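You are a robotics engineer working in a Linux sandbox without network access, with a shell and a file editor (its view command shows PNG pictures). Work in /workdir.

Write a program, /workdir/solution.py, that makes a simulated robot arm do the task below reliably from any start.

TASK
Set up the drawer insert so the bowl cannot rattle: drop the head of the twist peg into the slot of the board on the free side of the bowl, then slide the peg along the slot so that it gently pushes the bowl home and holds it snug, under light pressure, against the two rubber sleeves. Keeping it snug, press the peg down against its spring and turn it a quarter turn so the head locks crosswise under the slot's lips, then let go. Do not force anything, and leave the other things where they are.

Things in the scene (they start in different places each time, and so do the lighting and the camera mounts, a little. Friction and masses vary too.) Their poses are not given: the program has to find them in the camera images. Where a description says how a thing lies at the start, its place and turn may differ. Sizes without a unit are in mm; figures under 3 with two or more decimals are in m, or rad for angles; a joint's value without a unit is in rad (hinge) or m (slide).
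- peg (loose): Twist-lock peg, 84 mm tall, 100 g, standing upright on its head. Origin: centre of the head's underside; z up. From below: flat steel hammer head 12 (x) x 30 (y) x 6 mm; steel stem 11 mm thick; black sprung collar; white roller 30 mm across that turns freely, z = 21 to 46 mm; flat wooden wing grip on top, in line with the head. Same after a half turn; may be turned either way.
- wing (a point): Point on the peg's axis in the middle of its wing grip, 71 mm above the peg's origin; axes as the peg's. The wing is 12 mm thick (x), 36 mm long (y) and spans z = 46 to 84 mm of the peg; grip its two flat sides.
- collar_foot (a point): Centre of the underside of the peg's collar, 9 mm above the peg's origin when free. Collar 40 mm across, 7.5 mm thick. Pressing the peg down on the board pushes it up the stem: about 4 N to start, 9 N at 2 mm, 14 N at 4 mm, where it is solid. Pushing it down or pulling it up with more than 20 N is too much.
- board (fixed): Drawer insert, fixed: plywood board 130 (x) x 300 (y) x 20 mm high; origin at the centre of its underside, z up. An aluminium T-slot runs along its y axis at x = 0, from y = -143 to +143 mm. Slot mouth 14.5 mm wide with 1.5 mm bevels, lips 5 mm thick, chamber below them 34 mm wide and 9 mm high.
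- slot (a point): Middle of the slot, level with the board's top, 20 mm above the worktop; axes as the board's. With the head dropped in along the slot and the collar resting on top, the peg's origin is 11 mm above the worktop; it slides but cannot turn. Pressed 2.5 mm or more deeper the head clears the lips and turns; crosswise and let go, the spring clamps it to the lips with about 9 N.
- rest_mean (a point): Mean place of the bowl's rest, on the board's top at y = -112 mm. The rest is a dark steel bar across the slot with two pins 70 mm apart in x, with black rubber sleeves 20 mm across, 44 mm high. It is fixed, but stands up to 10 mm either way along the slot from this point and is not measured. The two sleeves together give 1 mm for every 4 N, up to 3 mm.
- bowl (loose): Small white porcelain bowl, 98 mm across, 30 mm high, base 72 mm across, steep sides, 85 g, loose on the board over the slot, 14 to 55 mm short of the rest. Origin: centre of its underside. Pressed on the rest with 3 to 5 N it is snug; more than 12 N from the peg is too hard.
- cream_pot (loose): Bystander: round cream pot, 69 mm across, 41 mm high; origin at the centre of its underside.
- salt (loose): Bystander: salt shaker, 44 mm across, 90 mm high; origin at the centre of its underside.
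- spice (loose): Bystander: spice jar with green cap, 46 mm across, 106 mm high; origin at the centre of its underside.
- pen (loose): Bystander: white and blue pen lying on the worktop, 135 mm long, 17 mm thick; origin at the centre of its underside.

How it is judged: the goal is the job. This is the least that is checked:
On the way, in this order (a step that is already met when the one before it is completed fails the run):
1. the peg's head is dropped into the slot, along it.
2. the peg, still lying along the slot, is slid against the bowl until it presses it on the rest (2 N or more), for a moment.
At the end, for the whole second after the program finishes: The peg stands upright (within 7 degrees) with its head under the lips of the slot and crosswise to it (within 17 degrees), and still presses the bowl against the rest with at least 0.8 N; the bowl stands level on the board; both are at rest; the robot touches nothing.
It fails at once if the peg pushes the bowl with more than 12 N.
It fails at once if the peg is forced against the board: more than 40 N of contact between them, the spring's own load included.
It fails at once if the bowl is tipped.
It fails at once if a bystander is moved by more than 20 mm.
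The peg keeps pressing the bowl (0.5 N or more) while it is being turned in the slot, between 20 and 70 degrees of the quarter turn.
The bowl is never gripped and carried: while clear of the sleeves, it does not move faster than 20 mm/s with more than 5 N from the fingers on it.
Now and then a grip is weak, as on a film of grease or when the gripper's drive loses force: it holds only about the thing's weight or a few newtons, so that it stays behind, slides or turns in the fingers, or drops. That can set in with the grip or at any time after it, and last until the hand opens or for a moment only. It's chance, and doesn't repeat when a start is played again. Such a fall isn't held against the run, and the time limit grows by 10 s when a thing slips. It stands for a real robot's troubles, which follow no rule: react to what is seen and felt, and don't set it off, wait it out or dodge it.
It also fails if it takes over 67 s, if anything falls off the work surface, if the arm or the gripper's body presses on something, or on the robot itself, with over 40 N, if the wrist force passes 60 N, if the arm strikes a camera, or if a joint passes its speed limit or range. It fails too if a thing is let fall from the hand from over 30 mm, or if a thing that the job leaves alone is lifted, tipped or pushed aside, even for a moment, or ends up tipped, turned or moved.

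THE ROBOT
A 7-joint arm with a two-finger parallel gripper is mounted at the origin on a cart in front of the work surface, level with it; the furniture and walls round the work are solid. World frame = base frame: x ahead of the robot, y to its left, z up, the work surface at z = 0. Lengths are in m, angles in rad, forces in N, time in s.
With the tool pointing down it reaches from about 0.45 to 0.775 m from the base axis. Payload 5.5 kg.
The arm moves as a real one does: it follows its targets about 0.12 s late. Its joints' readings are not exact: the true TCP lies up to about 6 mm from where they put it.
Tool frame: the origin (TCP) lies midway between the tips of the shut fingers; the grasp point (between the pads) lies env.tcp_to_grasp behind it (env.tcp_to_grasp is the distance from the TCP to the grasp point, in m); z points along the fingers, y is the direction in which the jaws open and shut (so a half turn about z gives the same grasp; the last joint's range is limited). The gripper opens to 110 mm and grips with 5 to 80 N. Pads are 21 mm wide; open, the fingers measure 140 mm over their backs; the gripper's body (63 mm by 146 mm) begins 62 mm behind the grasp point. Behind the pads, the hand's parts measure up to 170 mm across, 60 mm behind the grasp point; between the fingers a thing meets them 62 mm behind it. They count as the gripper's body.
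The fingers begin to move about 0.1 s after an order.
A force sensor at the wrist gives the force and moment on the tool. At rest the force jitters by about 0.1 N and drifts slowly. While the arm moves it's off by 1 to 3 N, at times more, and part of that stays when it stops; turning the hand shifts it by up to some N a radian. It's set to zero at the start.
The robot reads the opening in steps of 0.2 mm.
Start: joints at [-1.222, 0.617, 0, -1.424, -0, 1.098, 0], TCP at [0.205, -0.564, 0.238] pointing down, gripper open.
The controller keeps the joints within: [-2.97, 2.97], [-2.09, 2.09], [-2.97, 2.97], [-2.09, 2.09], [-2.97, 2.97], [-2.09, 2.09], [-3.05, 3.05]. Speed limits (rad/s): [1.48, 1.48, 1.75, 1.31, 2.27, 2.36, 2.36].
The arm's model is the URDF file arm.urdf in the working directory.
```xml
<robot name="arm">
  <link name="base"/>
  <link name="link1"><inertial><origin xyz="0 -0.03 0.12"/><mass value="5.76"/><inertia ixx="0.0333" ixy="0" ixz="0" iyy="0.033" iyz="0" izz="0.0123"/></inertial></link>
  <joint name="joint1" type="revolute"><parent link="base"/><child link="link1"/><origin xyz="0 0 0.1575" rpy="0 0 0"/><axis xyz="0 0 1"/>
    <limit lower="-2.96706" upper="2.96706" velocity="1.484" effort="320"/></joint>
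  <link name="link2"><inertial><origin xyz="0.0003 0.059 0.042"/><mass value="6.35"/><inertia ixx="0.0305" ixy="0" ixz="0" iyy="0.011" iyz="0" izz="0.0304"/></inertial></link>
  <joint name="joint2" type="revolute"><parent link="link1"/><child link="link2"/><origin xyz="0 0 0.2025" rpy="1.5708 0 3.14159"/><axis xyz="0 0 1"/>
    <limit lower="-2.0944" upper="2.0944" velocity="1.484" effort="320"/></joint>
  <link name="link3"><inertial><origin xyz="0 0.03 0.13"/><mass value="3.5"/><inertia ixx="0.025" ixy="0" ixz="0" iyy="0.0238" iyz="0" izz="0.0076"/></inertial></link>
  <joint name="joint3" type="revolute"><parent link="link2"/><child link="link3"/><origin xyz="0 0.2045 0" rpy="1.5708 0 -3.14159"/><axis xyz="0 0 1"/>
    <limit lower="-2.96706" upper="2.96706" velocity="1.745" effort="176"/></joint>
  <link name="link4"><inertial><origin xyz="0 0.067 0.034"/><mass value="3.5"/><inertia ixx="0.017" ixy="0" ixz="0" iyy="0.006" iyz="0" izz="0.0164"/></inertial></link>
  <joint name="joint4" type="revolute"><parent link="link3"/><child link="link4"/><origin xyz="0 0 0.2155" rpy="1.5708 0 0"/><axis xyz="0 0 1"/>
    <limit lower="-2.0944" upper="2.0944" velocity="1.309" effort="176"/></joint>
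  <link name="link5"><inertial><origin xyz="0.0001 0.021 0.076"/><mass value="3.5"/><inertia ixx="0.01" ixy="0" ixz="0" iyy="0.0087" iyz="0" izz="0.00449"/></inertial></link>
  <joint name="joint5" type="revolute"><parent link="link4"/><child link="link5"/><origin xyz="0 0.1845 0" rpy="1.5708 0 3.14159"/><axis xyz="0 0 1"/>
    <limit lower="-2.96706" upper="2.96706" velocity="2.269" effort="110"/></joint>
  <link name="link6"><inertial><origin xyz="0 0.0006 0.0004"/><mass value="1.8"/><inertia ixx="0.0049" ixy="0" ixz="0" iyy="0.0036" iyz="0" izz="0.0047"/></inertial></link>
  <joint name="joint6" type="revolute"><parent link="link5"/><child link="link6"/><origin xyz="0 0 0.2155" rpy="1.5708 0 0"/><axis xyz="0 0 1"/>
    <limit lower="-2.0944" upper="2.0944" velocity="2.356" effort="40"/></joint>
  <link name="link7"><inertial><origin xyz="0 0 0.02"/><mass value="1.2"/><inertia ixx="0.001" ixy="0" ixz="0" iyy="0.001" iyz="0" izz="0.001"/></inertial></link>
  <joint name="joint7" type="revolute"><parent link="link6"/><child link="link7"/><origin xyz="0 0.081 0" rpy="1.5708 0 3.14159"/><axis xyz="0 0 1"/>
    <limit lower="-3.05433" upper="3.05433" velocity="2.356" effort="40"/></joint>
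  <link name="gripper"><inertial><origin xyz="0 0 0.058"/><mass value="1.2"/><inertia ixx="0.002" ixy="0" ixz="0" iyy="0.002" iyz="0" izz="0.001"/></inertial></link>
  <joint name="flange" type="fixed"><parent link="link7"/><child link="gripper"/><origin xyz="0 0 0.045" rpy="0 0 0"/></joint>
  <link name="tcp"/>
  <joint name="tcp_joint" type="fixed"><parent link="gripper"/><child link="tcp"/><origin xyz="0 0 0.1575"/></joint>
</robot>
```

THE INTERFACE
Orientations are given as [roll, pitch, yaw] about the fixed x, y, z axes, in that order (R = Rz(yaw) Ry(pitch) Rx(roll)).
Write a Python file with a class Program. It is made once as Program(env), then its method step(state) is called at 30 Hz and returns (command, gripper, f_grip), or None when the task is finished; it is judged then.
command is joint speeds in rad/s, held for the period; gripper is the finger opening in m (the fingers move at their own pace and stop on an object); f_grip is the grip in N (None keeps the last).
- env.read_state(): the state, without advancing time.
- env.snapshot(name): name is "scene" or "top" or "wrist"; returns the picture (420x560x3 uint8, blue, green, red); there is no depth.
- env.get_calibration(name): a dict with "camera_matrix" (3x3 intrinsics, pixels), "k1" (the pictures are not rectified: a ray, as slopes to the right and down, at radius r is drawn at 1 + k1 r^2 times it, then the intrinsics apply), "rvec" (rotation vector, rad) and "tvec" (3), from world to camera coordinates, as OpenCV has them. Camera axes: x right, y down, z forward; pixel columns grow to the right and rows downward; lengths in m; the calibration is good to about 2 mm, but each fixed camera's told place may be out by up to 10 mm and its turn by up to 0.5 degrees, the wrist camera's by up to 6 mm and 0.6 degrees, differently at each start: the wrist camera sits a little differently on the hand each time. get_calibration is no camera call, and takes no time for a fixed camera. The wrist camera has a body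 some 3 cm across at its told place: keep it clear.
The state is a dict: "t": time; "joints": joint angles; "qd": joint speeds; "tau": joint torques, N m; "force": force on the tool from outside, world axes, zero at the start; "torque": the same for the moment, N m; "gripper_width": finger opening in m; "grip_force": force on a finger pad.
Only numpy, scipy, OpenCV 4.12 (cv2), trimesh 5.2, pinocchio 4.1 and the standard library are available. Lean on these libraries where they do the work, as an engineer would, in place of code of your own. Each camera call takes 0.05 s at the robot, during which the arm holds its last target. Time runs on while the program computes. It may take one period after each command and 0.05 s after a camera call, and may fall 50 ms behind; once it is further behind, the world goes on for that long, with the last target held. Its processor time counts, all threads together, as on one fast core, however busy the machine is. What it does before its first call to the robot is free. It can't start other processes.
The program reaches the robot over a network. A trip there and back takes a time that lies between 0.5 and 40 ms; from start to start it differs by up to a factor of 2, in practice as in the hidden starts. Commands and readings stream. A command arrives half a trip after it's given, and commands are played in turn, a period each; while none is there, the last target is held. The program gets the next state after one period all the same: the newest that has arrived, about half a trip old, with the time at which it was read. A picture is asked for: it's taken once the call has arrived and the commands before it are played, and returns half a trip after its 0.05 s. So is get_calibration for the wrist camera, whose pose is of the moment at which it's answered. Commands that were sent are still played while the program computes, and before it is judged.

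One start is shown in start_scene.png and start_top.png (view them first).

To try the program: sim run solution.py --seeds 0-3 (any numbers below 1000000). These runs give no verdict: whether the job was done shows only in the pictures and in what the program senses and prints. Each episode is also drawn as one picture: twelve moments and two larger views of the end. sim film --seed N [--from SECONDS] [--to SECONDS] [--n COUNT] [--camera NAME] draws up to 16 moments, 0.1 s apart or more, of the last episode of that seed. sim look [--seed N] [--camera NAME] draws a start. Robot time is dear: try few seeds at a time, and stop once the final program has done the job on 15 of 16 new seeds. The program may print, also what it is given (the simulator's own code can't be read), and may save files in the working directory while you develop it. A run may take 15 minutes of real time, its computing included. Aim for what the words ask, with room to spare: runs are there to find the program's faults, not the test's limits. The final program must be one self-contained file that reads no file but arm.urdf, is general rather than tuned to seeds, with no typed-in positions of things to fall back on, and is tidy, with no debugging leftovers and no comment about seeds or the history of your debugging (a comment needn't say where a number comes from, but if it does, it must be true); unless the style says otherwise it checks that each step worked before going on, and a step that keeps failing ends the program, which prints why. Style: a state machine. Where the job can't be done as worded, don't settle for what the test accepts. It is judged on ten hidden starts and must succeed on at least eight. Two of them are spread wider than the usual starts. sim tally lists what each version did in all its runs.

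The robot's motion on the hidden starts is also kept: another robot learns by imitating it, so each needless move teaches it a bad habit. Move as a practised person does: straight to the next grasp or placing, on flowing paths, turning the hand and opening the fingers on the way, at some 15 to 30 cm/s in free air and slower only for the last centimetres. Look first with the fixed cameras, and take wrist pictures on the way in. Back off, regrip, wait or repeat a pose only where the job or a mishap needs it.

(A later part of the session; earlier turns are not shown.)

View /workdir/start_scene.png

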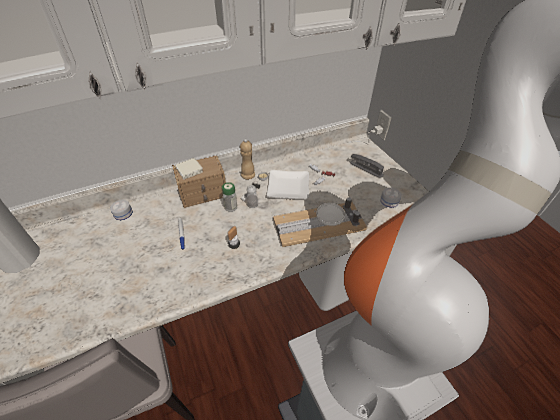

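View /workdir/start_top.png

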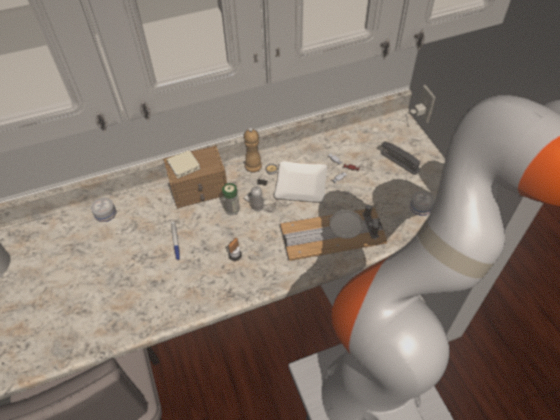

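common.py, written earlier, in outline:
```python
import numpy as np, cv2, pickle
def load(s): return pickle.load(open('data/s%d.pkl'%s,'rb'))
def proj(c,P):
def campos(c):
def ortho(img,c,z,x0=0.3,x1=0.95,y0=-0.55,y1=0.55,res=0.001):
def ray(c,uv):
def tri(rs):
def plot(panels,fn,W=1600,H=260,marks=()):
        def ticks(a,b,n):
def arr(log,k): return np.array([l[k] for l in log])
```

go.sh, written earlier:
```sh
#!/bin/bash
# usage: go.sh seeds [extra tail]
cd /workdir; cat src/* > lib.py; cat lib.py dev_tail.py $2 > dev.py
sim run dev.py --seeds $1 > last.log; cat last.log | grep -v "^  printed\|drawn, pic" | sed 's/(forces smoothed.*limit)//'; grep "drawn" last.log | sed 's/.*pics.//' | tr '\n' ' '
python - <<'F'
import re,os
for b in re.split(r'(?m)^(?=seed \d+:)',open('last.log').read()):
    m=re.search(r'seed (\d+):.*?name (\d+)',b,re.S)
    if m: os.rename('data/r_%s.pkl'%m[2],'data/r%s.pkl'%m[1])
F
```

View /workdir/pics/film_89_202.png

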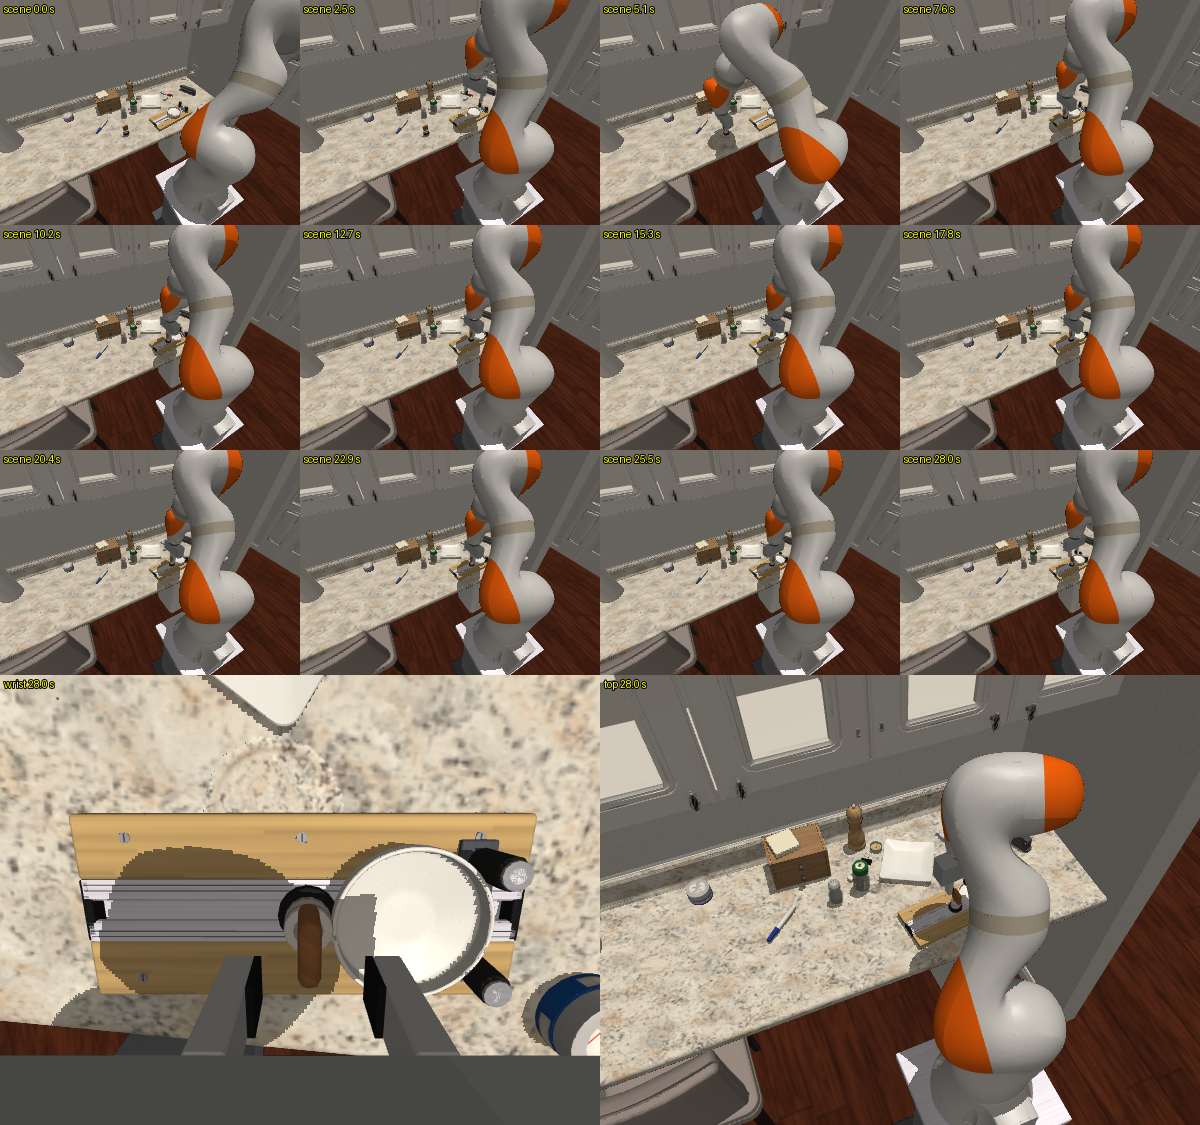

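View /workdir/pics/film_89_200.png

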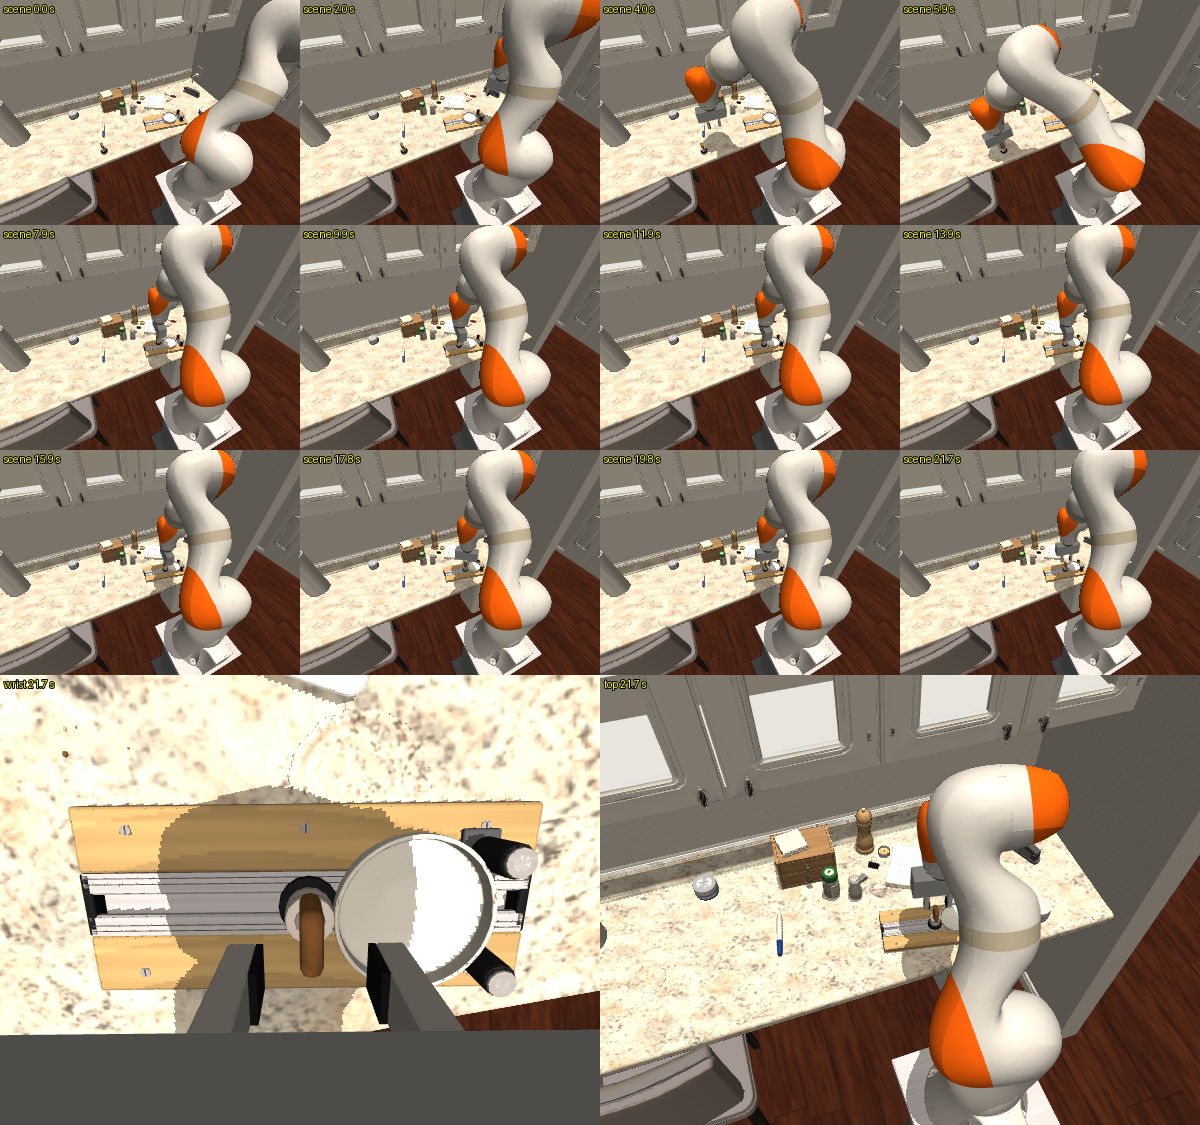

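```bash
cd /workdir && sim film --seed 202 --from 9 --to 19 --n 16 --camera wrist
```

```text
picture: /workdir/pics/part_2_202.png
```

View /workdir/pics/part_2_202.png

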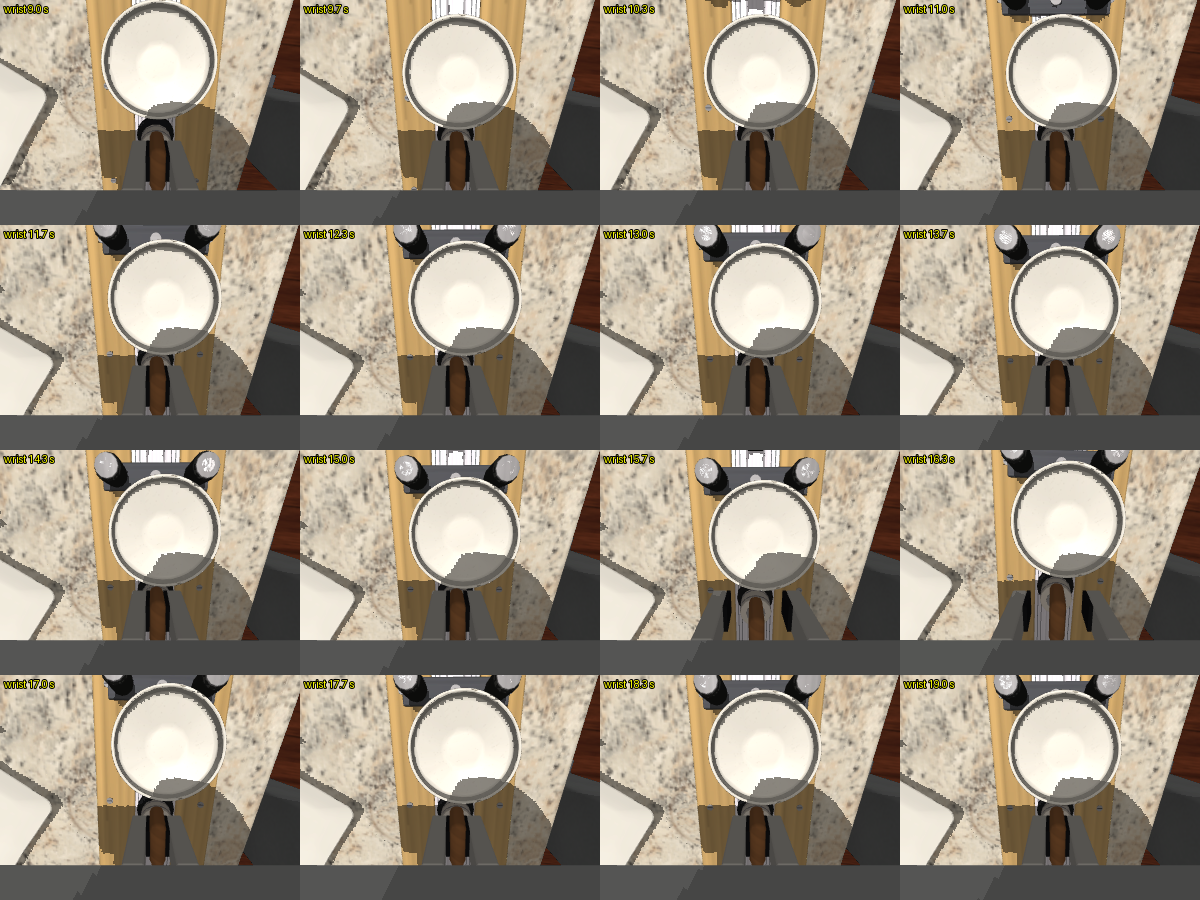

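```bash
cd /workdir && sim run solution.py --seeds 204-209
```

```text
seed 204: ran (28.61 s, 0.26 s of it while the program computed)
  peaks (forces smoothed over 0.04 s; joint_speed as a share of its limit): {'wrist_N': 12.58, 'joint_speed': 0.68}
  printed:
    13.8 s, push: the peg does not get the bowl snug; going on with regrip.
    18.9 s, push: the peg does not get the bowl snug; going on with regrip.
    Done: the peg is locked with the bowl snug.
seed 205: ran (22.27 s, 0.13 s of it while the program computed)
  peaks (forces smoothed over 0.04 s; joint_speed as a share of its limit): {'wrist_N': 12.79, 'joint_speed': 0.68}
  printed:
    Done: the peg is locked with the bowl snug.
seed 206: ran (24.32 s, 0.14 s of it while the program computed)
  peaks (forces smoothed over 0.04 s; joint_speed as a share of its limit): {'wrist_N': 12.63, 'joint_speed': 0.68}
  printed:
    Done: the peg is locked with the bowl snug.
seed 207: ran (20.74 s, 0.13 s of it while the program computed)
  peaks (forces smoothed over 0.04 s; joint_speed as a share of its limit): {'wrist_N': 12.56, 'joint_speed': 0.68}
  printed:
    Done: the peg is locked with the bowl snug.
seed 208: ran (19.52 s, 0.13 s of it while the program computed)
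  peaks (forces smoothed over 0.04 s; joint_speed as a share of its limit): {'wrist_N': 12.3, 'joint_speed': 0.67}
  printed:
    Done: the peg is locked with the bowl snug.
seed 209: ran (19.22 s, 0.14 s of it while the program computed)
  peaks (forces smoothed over 0.04 s; joint_speed as a share of its limit): {'wrist_N': 12.77, 'joint_speed': 0.68}
  printed:
    Done: the peg is locked with the bowl snug.
seed 204 drawn, picture: /workdir/pics/film_95_204.png
seed 205 drawn, picture: /workdir/pics/film_95_205.png
seed 206 drawn, picture: /workdir/pics/film_95_206.png
seed 207 drawn, picture: /workdir/pics/film_95_207.png
seed 208 drawn, picture: /workdir/pics/film_95_208.png
seed 209 drawn, picture: /workdir/pics/film_95_209.png
6 run
```

```bash
cd /workdir && sim film --seed 204 --from 9 --to 24 --n 16 --camera wrist; cat > ends.py <<'E'
import cv2,sys,numpy as np
ims=[cv2.putText(cv2.imread(f)[675:,:600].copy(),f[-7:-4],(250,30),0,1,(0,0,255),2) for f in sys.argv[1:]]
while len(ims)%3: ims.append(ims[0]*0)
cv2.imwrite('pics/e.png',np.vstack([np.hstack(ims[i:i+3]) for i in range(0,len(ims),3)]))
E
python ends.py pics/film_89_201.png pics/film_89_203.png pics/film_95_20*.png
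```

```text
picture: /workdir/pics/part_3_204.png
```

View /workdir/pics/part_3_204.png

View /workdir/pics/e.png

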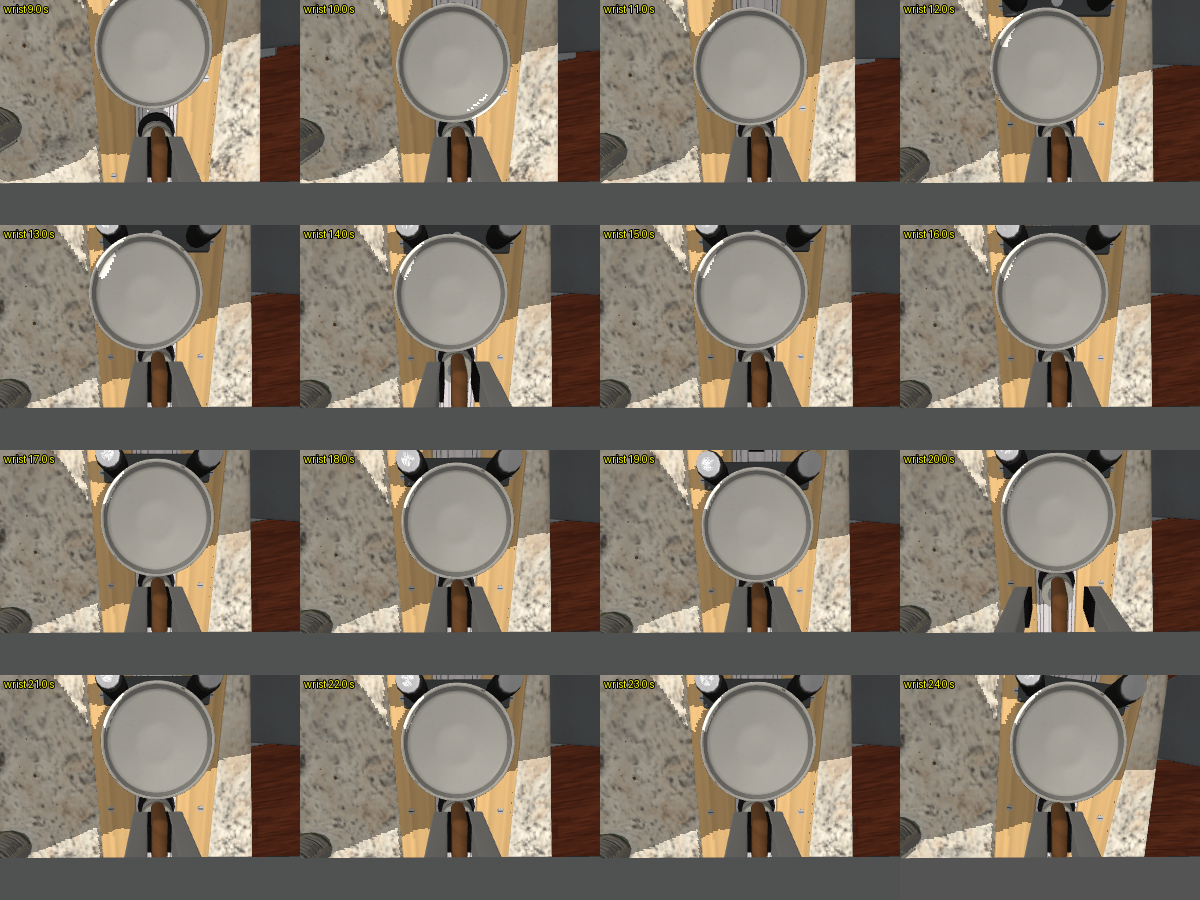

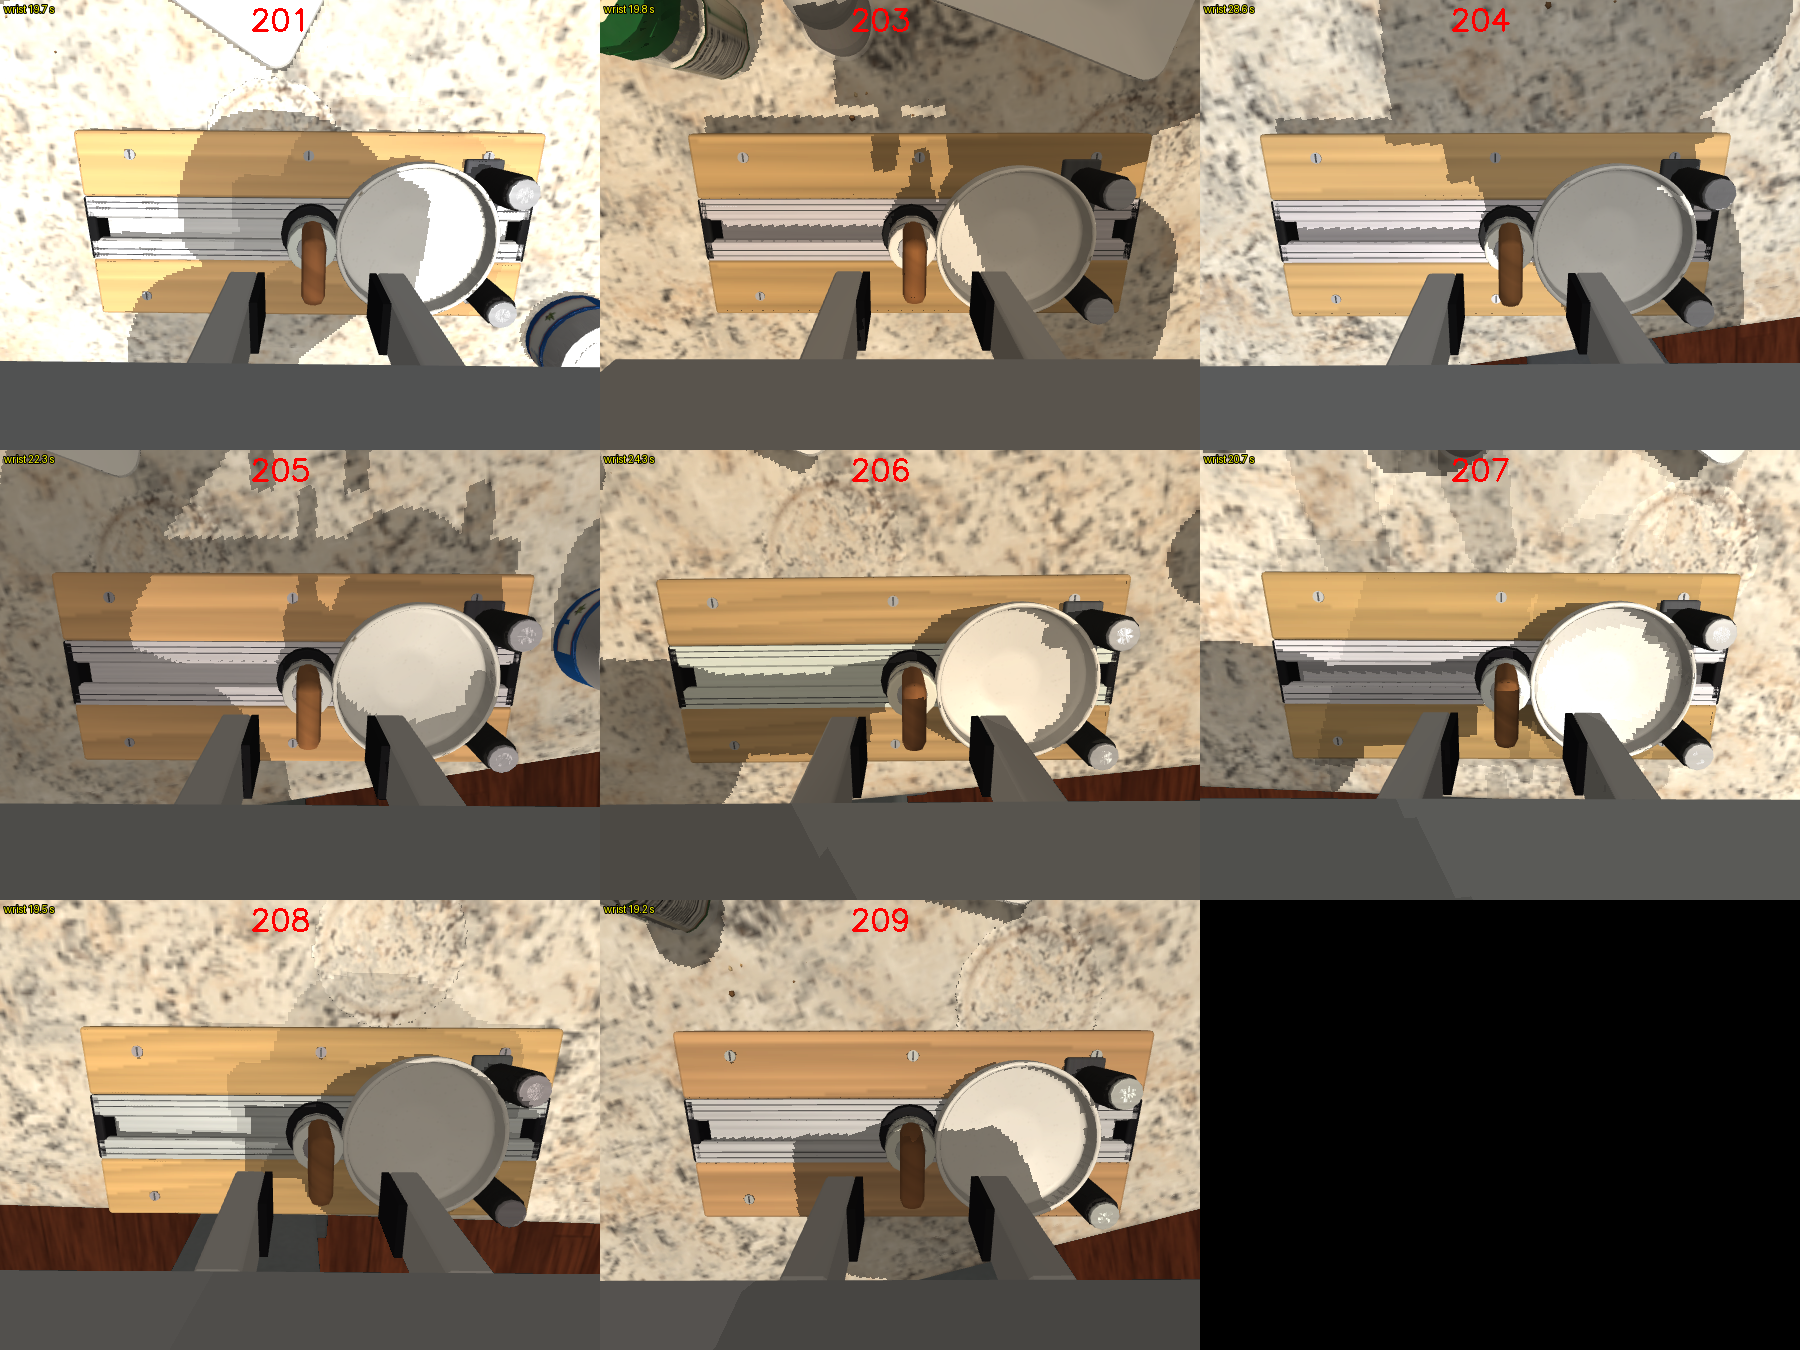

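```bash
cd /workdir && ./go.sh 204,206 | grep -v "along\|held" ; python pl.py push 204 206; cat pl.py | head -30
```

```text
seed 204: ran (21.8 s, 0.19 s of it while the program computed)
  peaks : {'wrist_N': 12.37, 'joint_speed': 0.68}
    0.00 -> reach
    3.37 flyover 0.5759 -0.0241 -0.1174 coarse yaw -0.1047
    4.43 peg 0.9885 [ 0.3828  0.3799 -0.0053] -0.1039
    4.43 -> grasp
    5.08 peg 1.0 [ 0.3827  0.3795 -0.0052] -0.1058
    5.77 -> carry
    7.27 slot 0.8202 [ 0.4652  0.1093 -0.0053] -0.0252
    7.27 -> aim
    7.65 -> insert
    9.12 seated [ 0.0341 53.7562 11.2525]
    9.15 -> push
    15.93 snug [ 0.0123 -9.7766 12.1528] -3.821 [-0.3846  3.7859  0.3763  0.0123]
    15.93 -> press
    16.95 pressed [ 0.1306 -9.6879  7.9828] [-2.5925  2.5912 12.9444 -0.0098]
    16.95 -> turn
    18.92 turned [ 0.127  -9.6086  7.9386] [-1.4443  4.2948 12.7353 -0.0107]
    18.92 -> release
    20.45 final 0.8351 [-0.6976 -8.7398  8.1501] 90.3384 0.8689
    Done: the peg is locked with the bowl snug.
    name 934787
seed 206: ran (22.33 s, 0.19 s of it while the program computed)
  peaks : {'wrist_N': 12.06, 'joint_speed': 0.68}
    0.00 -> reach
    2.30 flyover 0.5769 -0.0241 -0.1207 coarse yaw -0.6283
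    4.13 peg 0.675 [ 0.4919  0.2996 -0.0079] -0.5319
    4.13 -> grasp
    4.78 peg 0.9099 [ 0.4922  0.2984 -0.0067] -0.5494
    5.47 -> carry
    8.00 slot 0.8 [ 0.453  -0.161  -0.0057] -0.0262
    8.00 -> aim
    8.38 -> insert
    9.82 seated [ 0.0272 52.7738 11.3999]
    9.85 -> push
    16.63 snug [ -0.2319 -14.5164  12.1426] -5.3332 [-0.7994  3.8126  1.1957  0.0059]
    16.63 -> press
    17.62 pressed [ -0.0702 -14.545    8.1609] [-2.7344  4.4928 12.7663  0.015 ]
    17.62 -> turn
    19.58 turned [ -0.0196 -14.5963   8.1327] [-0.8044  3.8246 11.6693 -0.0355]
    19.58 -> release
    20.98 final 0.6735 [ -0.3234 -14.0366   9.1154] 89.1936 0.5597
    Done: the peg is locked with the bowl snug.
    name 246816
2 run
film_97_204.png film_97_206.png 
import sys
from common import *
from lib import *
a=Arm(); P=[]
for s in sys.argv[2:]:
    d=pickle.load(open('data/r%s.pkl'%s,'rb')); L=d['log']; M=marks(L)
    t0=float(sys.argv[1]) if sys.argv[1][0].isdigit() else [m[0] for m in M if m[1]==sys.argv[1]][0]-0.3
    L=[l for l in L if l['t']>t0]; t=arr(L,'t'); R=d['board'][:3,:3]
    Ts=[a.forward(q) for q in arr(L,'joints')]
    X=np.array([(inv(d['board'])@T@d['held'])[:3,3] for T in Ts]); E=(np.array([T[:3,3] for T in Ts])-arr(L,'x')[:,:3])@R
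    P+=[('%s force'%s,t,arr(L,'force')@R),('torque/0.18',t,arr(L,'torque')@R/0.18),('pos rel end mm',t,np.clip((X-X[[l['tag'] for l in L].index('release') if 'release' in [l['tag'] for l in L] else -1])*1e3,-3,6)),('err mm',t,np.clip(E*1e3,-1.5,1.5)),('grip F, width',t,np.c_[arr(L,'grip_force'),np.minimum(arr(L,'gripper_width')*1e3,45)])]
    plot(P[-5:],'pics/p%s.png'%s,marks=M,H=230)
    ims=[p['im'].copy() for p in d['pics']]
    for im,p in zip(ims,d['pics']): cv2.putText(im,'%s %.1f'%(p['tag'],p['st']['t']),(5,20),0,0.7,(0,0,255),2)
    ims+=[ims[0]*0]*(-len(ims)%3)
    cv2.imwrite('pics/w%s.png'%s,np.vstack([np.hstack(ims[i:i+3]) for i in range(0,len(ims),3)]))
```

View /workdir/pics/p204.png

View /workdir/pics/p206.png

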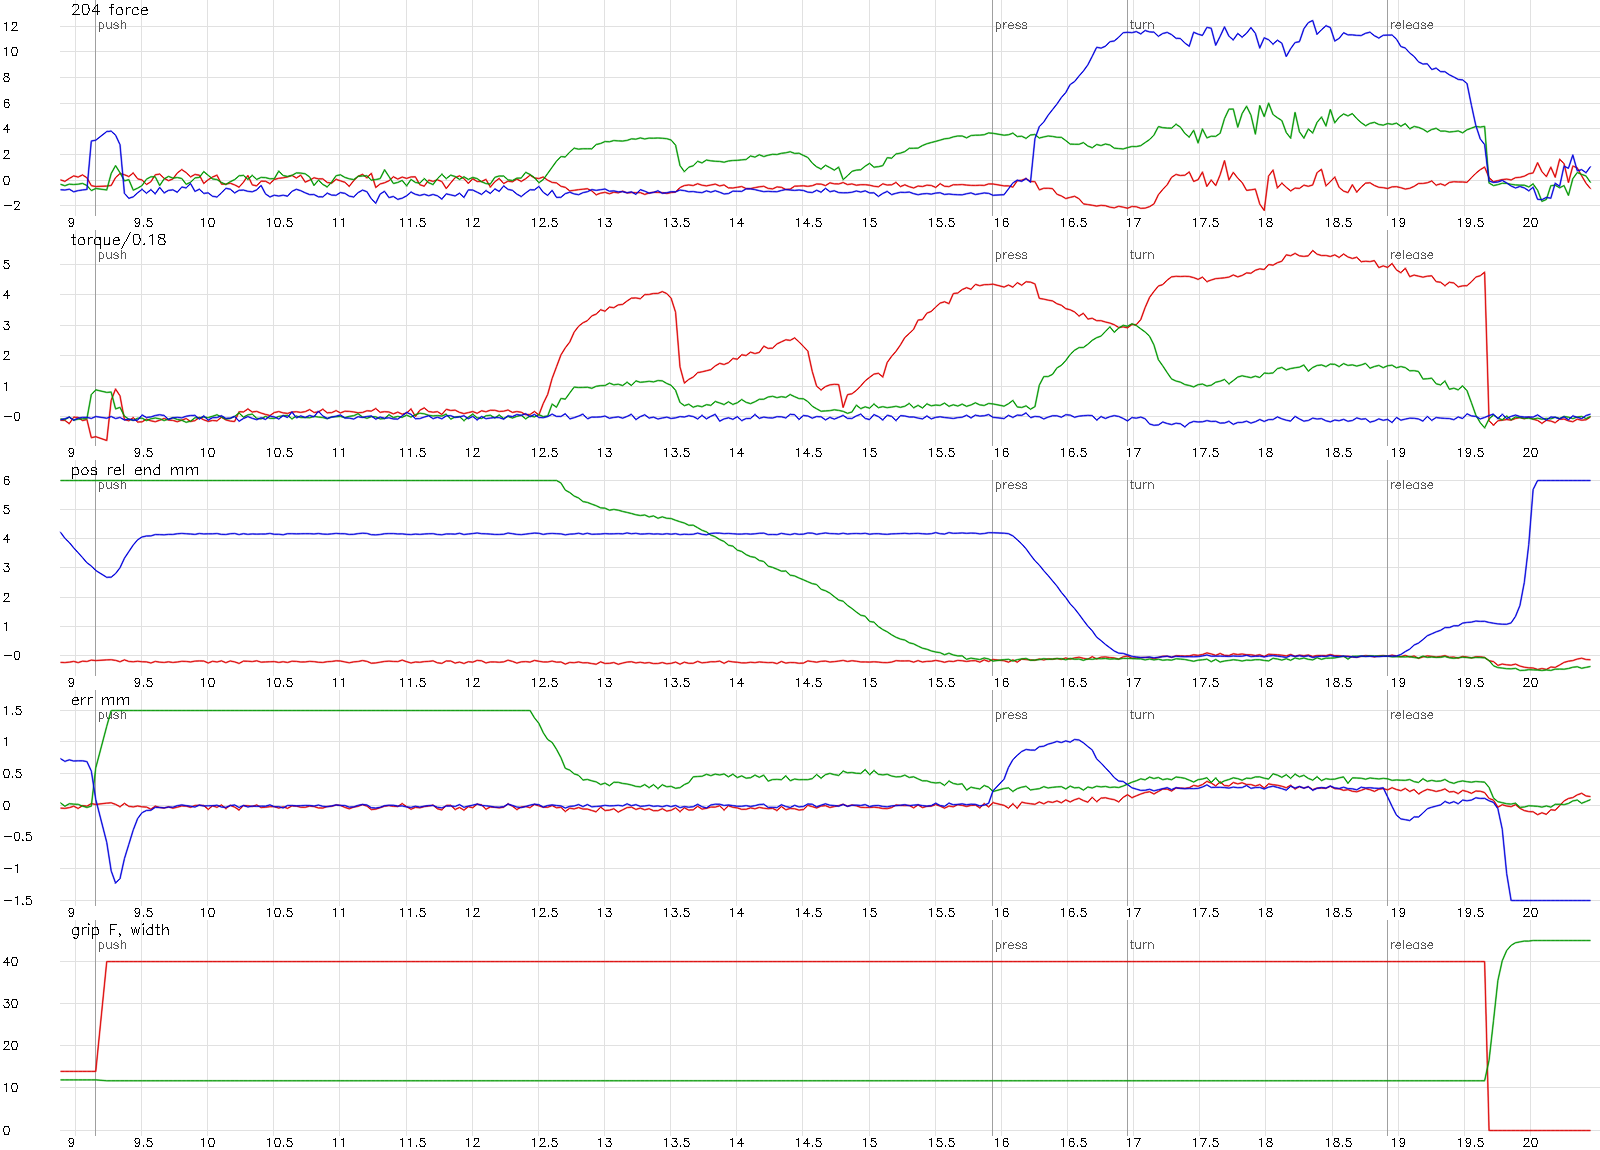

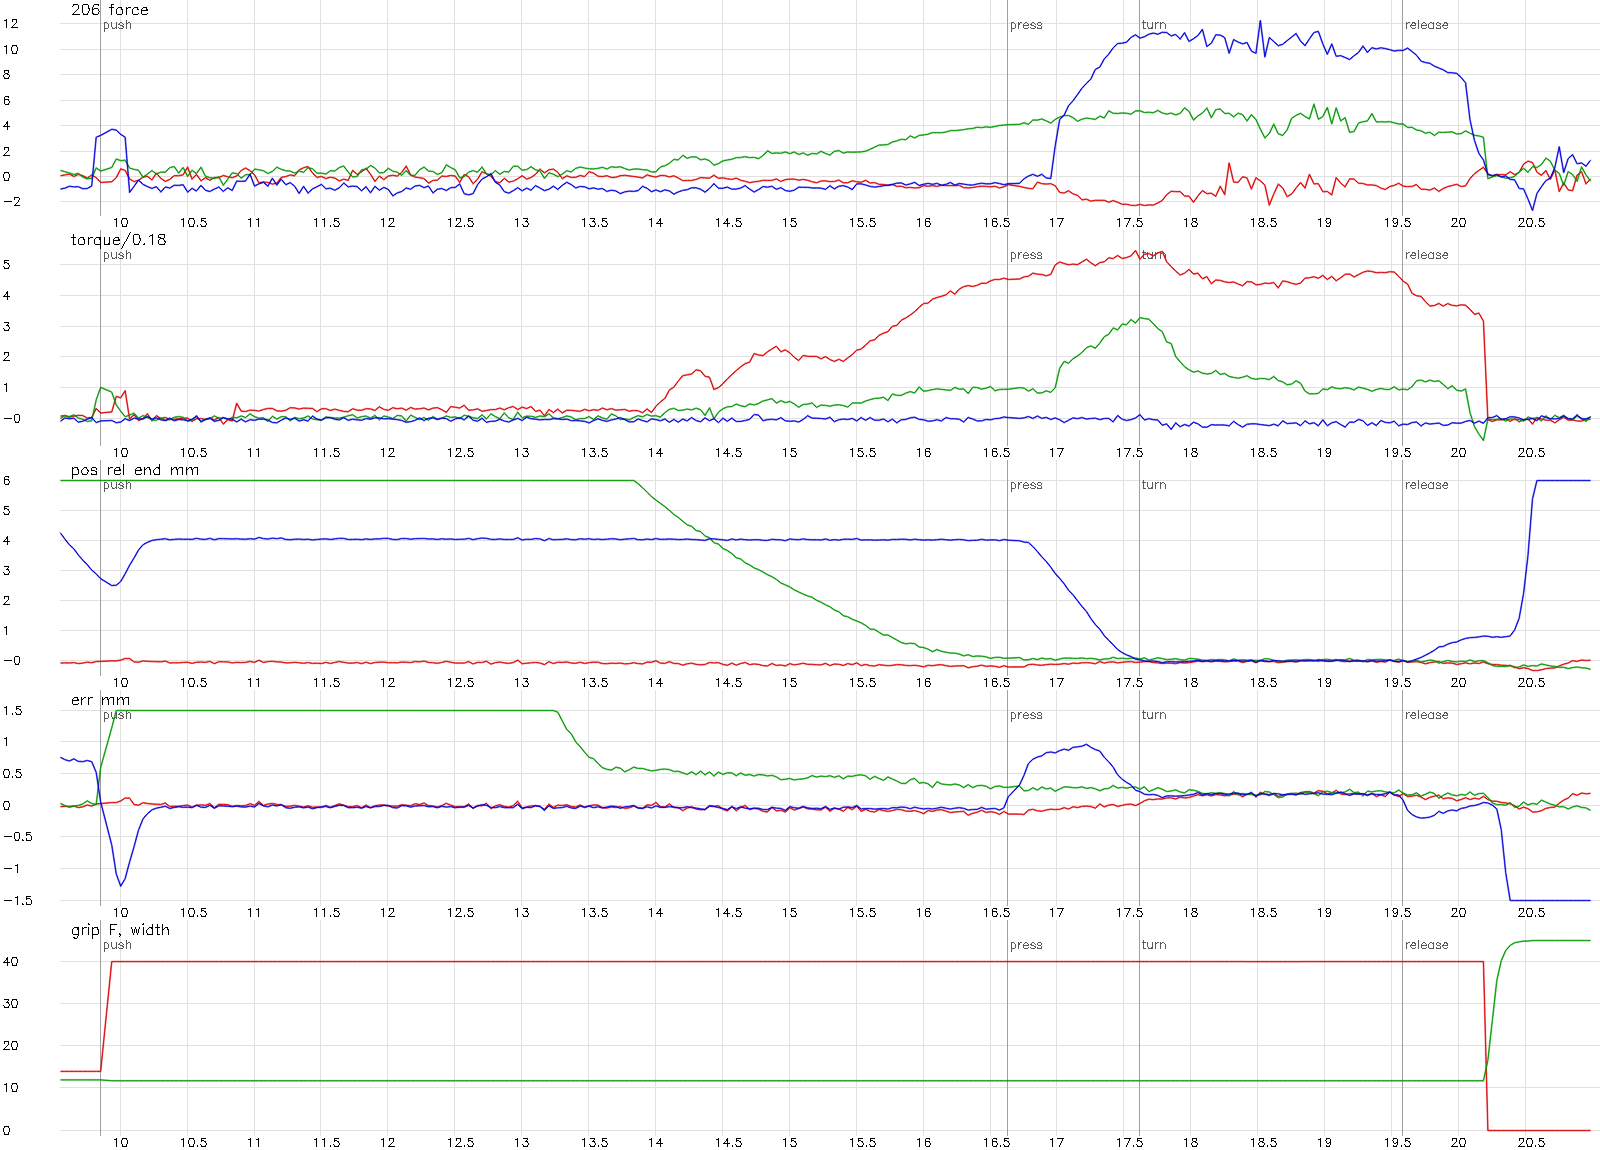

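```bash
cd /workdir && cat > t13.py <<'E'
from common import *
import glob,re
from lib import *
np.set_printoptions(precision=2,suppress=True)
for f in sorted(glob.glob('data/r[0-9]*.pkl'),key=lambda f:int(re.findall(r'\d+',f)[0])):
    d=pickle.load(open(f,'rb'))
    if 'notes' not in d: continue
    fl=[n for n in d['notes'] if n[1]=='flyover']; al=[n for n in d['notes'] if n[1]=='  along']
    for n in d['notes']:
        if n[1]=='snug' and len(n)==5: print(f,n[2],round(n[3],1),n[4],'rest',round(fl[0][4]*1e3,1),[ (round(a[2],2),np.round(a[3],1).tolist()) for a in al[:3]])
E
python t13.py
```

```text
data/r1.pkl [-0.1  -5.26 12.18] -2.7 [-0.17  3.79  0.89 -0.  ] rest -112.8 [(np.float64(0.97), [0.5, -39.3]), (np.float64(0.52), [0.1, -112.8]), (np.float64(0.9), [0.6, -40.5])]
data/r2.pkl [ 0.02  1.68 12.27] -1.5 [-0.15  3.83  0.55 -0.  ] rest -107.4 [(np.float64(0.77), [-2.1, -26.5]), (np.float64(0.59), [-0.2, -107.4]), (np.float64(0.92), [-2.0, -27.4])]
data/r3.pkl [-0.15 -4.56 12.06] -2.4 [-0.1   3.84  0.02 -0.01] rest -112.7 [(np.float64(0.92), [2.1, -37.6]), (np.float64(0.56), [-0.1, -112.7]), (np.float64(0.85), [1.9, -38.7])]
data/r4.pkl [-0.09 -6.72 12.24] -2.9 [-0.31  3.84  0.16  0.  ] rest -113.7 [(np.float64(0.92), [3.0, -29.0]), (np.float64(0.55), [-0.1, -113.7]), (np.float64(0.79), [3.0, -30.6])]
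data/r5.pkl [-0.06 -6.2  12.17] -0.1 [0.26 4.22 0.05 0.  ] rest -115.6 [(np.float64(0.75), [-3.9, -19.2]), (np.float64(0.56), [-0.1, -115.6]), (np.float64(0.84), [-3.9, -21.2])]
data/r6.pkl [-0.03 -1.7  12.07] -4.7 [-0.27  4.11 -0.45 -0.  ] rest -108.4 [(np.float64(0.89), [1.5, -37.3]), (np.float64(0.54), [-0.0, -108.4]), (np.float64(0.79), [1.4, -38.4])]
data/r7.pkl [-0.09  3.4  12.13] -1.2 [-0.1   3.83  0.07 -0.01] rest -105.8 [(np.float64(0.75), [2.6, -30.9]), (np.float64(0.58), [-0.0, -105.8]), (np.float64(0.76), [2.4, -32.0])]
data/r8.pkl [-0.17 -5.67 12.1 ] -1.3 [-0.01  3.79  0.22  0.01] rest -115.0 [(np.float64(0.82), [-3.1, -30.4]), (np.float64(0.6), [0.1, -115.0]), (np.float64(0.73), [-3.4, -31.2])]
data/r9.pkl [-0.26  5.32 12.12] -1.3 [0.32 4.34 0.08 0.  ] rest -104.5 [(np.float64(0.84), [-3.9, -30.7]), (np.float64(0.48), [0.1, -104.5]), (np.float64(0.93), [-4.0, -31.0])]
data/r11.pkl [ 0.15  5.36 12.25] -2.0 [0.02 4.29 0.57 0.01] rest -104.3 [(np.float64(0.65), [4.1, -28.7]), (np.float64(0.57), [0.1, -104.3]), (np.float64(0.78), [3.7, -28.4])]
data/r12.pkl [ 0.06 -8.92 12.23] -2.4 [-0.21  4.37  0.11 -0.  ] rest -116.7 [(np.float64(0.89), [3.1, -22.5]), (np.float64(0.61), [0.0, -116.7]), (np.float64(0.83), [3.3, -23.8])]
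data/r13.pkl [-0.17  5.44 12.12] -1.9 [-0.    4.07 -0.04  0.01] rest -104.2 [(np.float64(0.83), [3.4, -19.4]), (np.float64(0.52), [0.2, -104.2]), (np.float64(0.72), [3.3, -20.0])]
data/r14.pkl [-0.18 -1.94 12.1 ] -2.9 [-0.12  4.12  0.32 -0.  ] rest -110.5 [(np.float64(0.9), [-0.1, -28.2]), (np.float64(0.6), [-0.0, -110.5]), (np.float64(0.92), [-0.4, -28.8])]
data/r16.pkl [  0.02 -13.29  12.25] -1.9 [0.01 4.36 0.66 0.01] rest -122.9 [(np.float64(0.76), [-3.6, -22.9]), (np.float64(0.52), [-0.0, -122.9]), (np.float64(0.97), [-3.5, -24.4])]
data/r16.pkl [  0.07 -13.22  12.2 ] -1.9 [-0.02  4.36  0.04  0.  ] rest -122.9 [(np.float64(0.76), [-3.6, -22.9]), (np.float64(0.52), [-0.0, -122.9]), (np.float64(0.97), [-3.5, -24.4])]
data/r17.pkl [-0.22 -5.12 12.05] -2.7 [-0.4   4.35  0.62  0.01] rest -113.9 [(np.float64(0.93), [2.0, -39.7]), (np.float64(0.65), [0.3, -113.9]), (np.float64(0.98), [2.1, -40.4])]
data/r18.pkl [ 0.09 -2.02 12.28] -2.0 [ 0.23  3.83 -0.17  0.  ] rest -111.6 [(np.float64(0.45), [3.0, -38.9]), (np.float64(0.65), [0.3, -111.6]), (np.float64(0.8), [-0.4, -37.4])]
data/r19.pkl [-0.04  1.32 12.13] -1.4 [ 0.11  3.8  -0.08  0.01] rest -108.7 [(np.float64(0.51), [-1.4, -26.6]), (np.float64(0.52), [-0.2, -108.7]), (np.float64(0.66), [-1.2, -21.3])]
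data/r20.pkl [ -0.11 -13.51  12.03] -3.3 [-0.22  3.79  0.04  0.01] rest -121.8 [(np.float64(0.73), [1.9, -31.3]), (np.float64(0.58), [0.1, -121.8]), (np.float64(0.75), [1.5, -32.6])]
data/r21.pkl [-0.04  6.1  12.09] -3.8 [-0.16  3.79  0.27 -0.01] rest -101.5 [(np.float64(0.9), [3.7, -26.0]), (np.float64(0.53), [0.1, -101.5]), (np.float64(0.8), [4.0, -27.0])]
data/r204.pkl [ 0.01 -9.78 12.15] -3.8 [-0.38  3.79  0.38  0.01] rest -117.4 [(np.float64(0.86), [3.6, -24.1]), (np.float64(0.62), [-0.1, -117.4]), (np.float64(0.97), [3.8, -25.2])]
data/r206.pkl [ -0.23 -14.52  12.14] -5.3 [-0.8   3.81  1.2   0.01] rest -120.7 [(np.float64(0.59), [0.4, -24.1]), (np.float64(0.57), [-0.1, -120.7]), (np.float64(0.72), [1.4, -26.2])]
```

```bash
cd /workdir && cat > t14.py <<'E'
from common import *
import glob,re
import lib
from lib import *
lib.NOTE=lambda *a:None
np.set_printoptions(precision=2,suppress=True)
ims=[]
for f in sorted(glob.glob('data/r[0-9]*.pkl'),key=lambda f:int(re.findall(r'\d+',f)[0])):
    d=pickle.load(open(f,'rb'))
    if 'notes' not in d: continue
    for p in d['pics']:
        if p['tag']!='push': continue
        v=View(p['im'],d['lens'],p['tool']@d['mount']); v.hide(p['tool'],*hand_solids(p['st']['gripper_width']))
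        b=p['board']; y=float(p['bowl_y'])
        rough=b@pose(p=(0,y,0))
        _,shift=best_shift(v,rough,bowl_edges(v,rough),v.span(0.012,rough[:3,3]))
        start=np.r_[shift_to_move(v,rough,(0,0,.035),shift),np.zeros(4)]
        found,share=fit(v,bowl_edges,rough,(0.01,0.03,0,0,0,0),(6,3,2),start)
        q=(inv(b)@found)[:2,3]*1e3
        b2,sh2=measure_board(v,b,y,(5,2))
        print(f,round(share,2),q,round(y*1e3,1),'vs new board',(inv(b2)@found)[:2,3]*1e3,round(sh2,2),'peg',(inv(b)@p['tool']@p['held'])[:2,3]*1e3)
E
python t14.py
```

```text
data/r1.pkl 0.66 [  1.44 -68.49] -69.3 vs new board [  1.2  -68.49] 0.89 peg [-0.1  -5.26]
data/r2.pkl 0.64 [ -0.8  -61.23] -62.3 vs new board [ -1.14 -61.23] 0.89 peg [0.02 1.68]
data/r3.pkl 0.75 [  0.3  -67.92] -68.6 vs new board [  0.09 -67.92] 0.9 peg [-0.15 -4.56]
data/r4.pkl 0.53 [  0.34 -69.73] -70.7 vs new board [  0.08 -69.73] 0.91 peg [-0.09 -6.72]
data/r5.pkl 0.71 [ -0.71 -69.17] -70.3 vs new board [ -1.06 -69.17] 0.89 peg [-0.06 -6.2 ]
data/r6.pkl 0.54 [  0.26 -64.55] -65.7 vs new board [  0.07 -64.55] 0.89 peg [-0.03 -1.7 ]
data/r7.pkl 0.59 [ -0.   -59.31] -60.6 vs new board [ -0.13 -59.31] 0.89 peg [-0.09  3.4 ]
data/r8.pkl 0.61 [ -0.59 -68.52] -69.7 vs new board [ -0.92 -68.52] 0.89 peg [-0.17 -5.67]
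data/r9.pkl 0.78 [ -0.29 -57.04] -58.7 vs new board [ -0.38 -57.05] 0.9 peg [-0.26  5.32]
data/r11.pkl 0.6 [  0.58 -57.61] -58.6 vs new board [  0.26 -57.61] 0.9 peg [0.15 5.36]
data/r12.pkl 0.71 [  0.62 -72.01] -72.9 vs new board [  0.28 -72.01] 0.9 peg [ 0.06 -8.92]
data/r13.pkl 0.46 [  0.28 -56.82] -58.6 vs new board [  0.06 -56.83] 0.9 peg [-0.17  5.44]
data/r14.pkl 0.75 [ -0.46 -64.96] -66.0 vs new board [ -0.71 -64.96] 0.89 peg [-0.18 -1.94]
data/r16.pkl 0.67 [  0.59 -76.56] -77.3 vs new board [  0.23 -76.56] 0.91 peg [  0.02 -13.29]
data/r16.pkl 0.68 [  0.71 -76.53] -77.3 vs new board [  0.34 -76.54] 0.9 peg [  0.07 -13.22]
data/r17.pkl 0.8 [  0.92 -68.95] -69.1 vs new board [  0.79 -68.95] 0.88 peg [-0.22 -5.12]
data/r18.pkl 0.52 [ -1.04 -64.25] -66.0 vs new board [ -1.5  -64.25] 0.88 peg [ 0.09 -2.02]
data/r19.pkl 0.46 [  1.1  -60.51] -62.7 vs new board [  0.67 -60.51] 0.91 peg [-0.04  1.32]
data/r20.pkl 0.62 [  0.02 -75.64] -77.5 vs new board [ -0.33 -75.64] 0.89 peg [ -0.11 -13.51]
data/r21.pkl 0.68 [ -0.18 -57.12] -57.9 vs new board [ -0.44 -57.12] 0.91 peg [-0.04  6.1 ]
data/r204.pkl 0.8 [  0.09 -72.58] -73.7 vs new board [ -0.13 -72.58] 0.89 peg [ 0.01 -9.78]
data/r206.pkl 0.67 [  2.87 -76.81] -78.5 vs new board [  2.18 -76.82] 0.91 peg [ -0.23 -14.52]
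```

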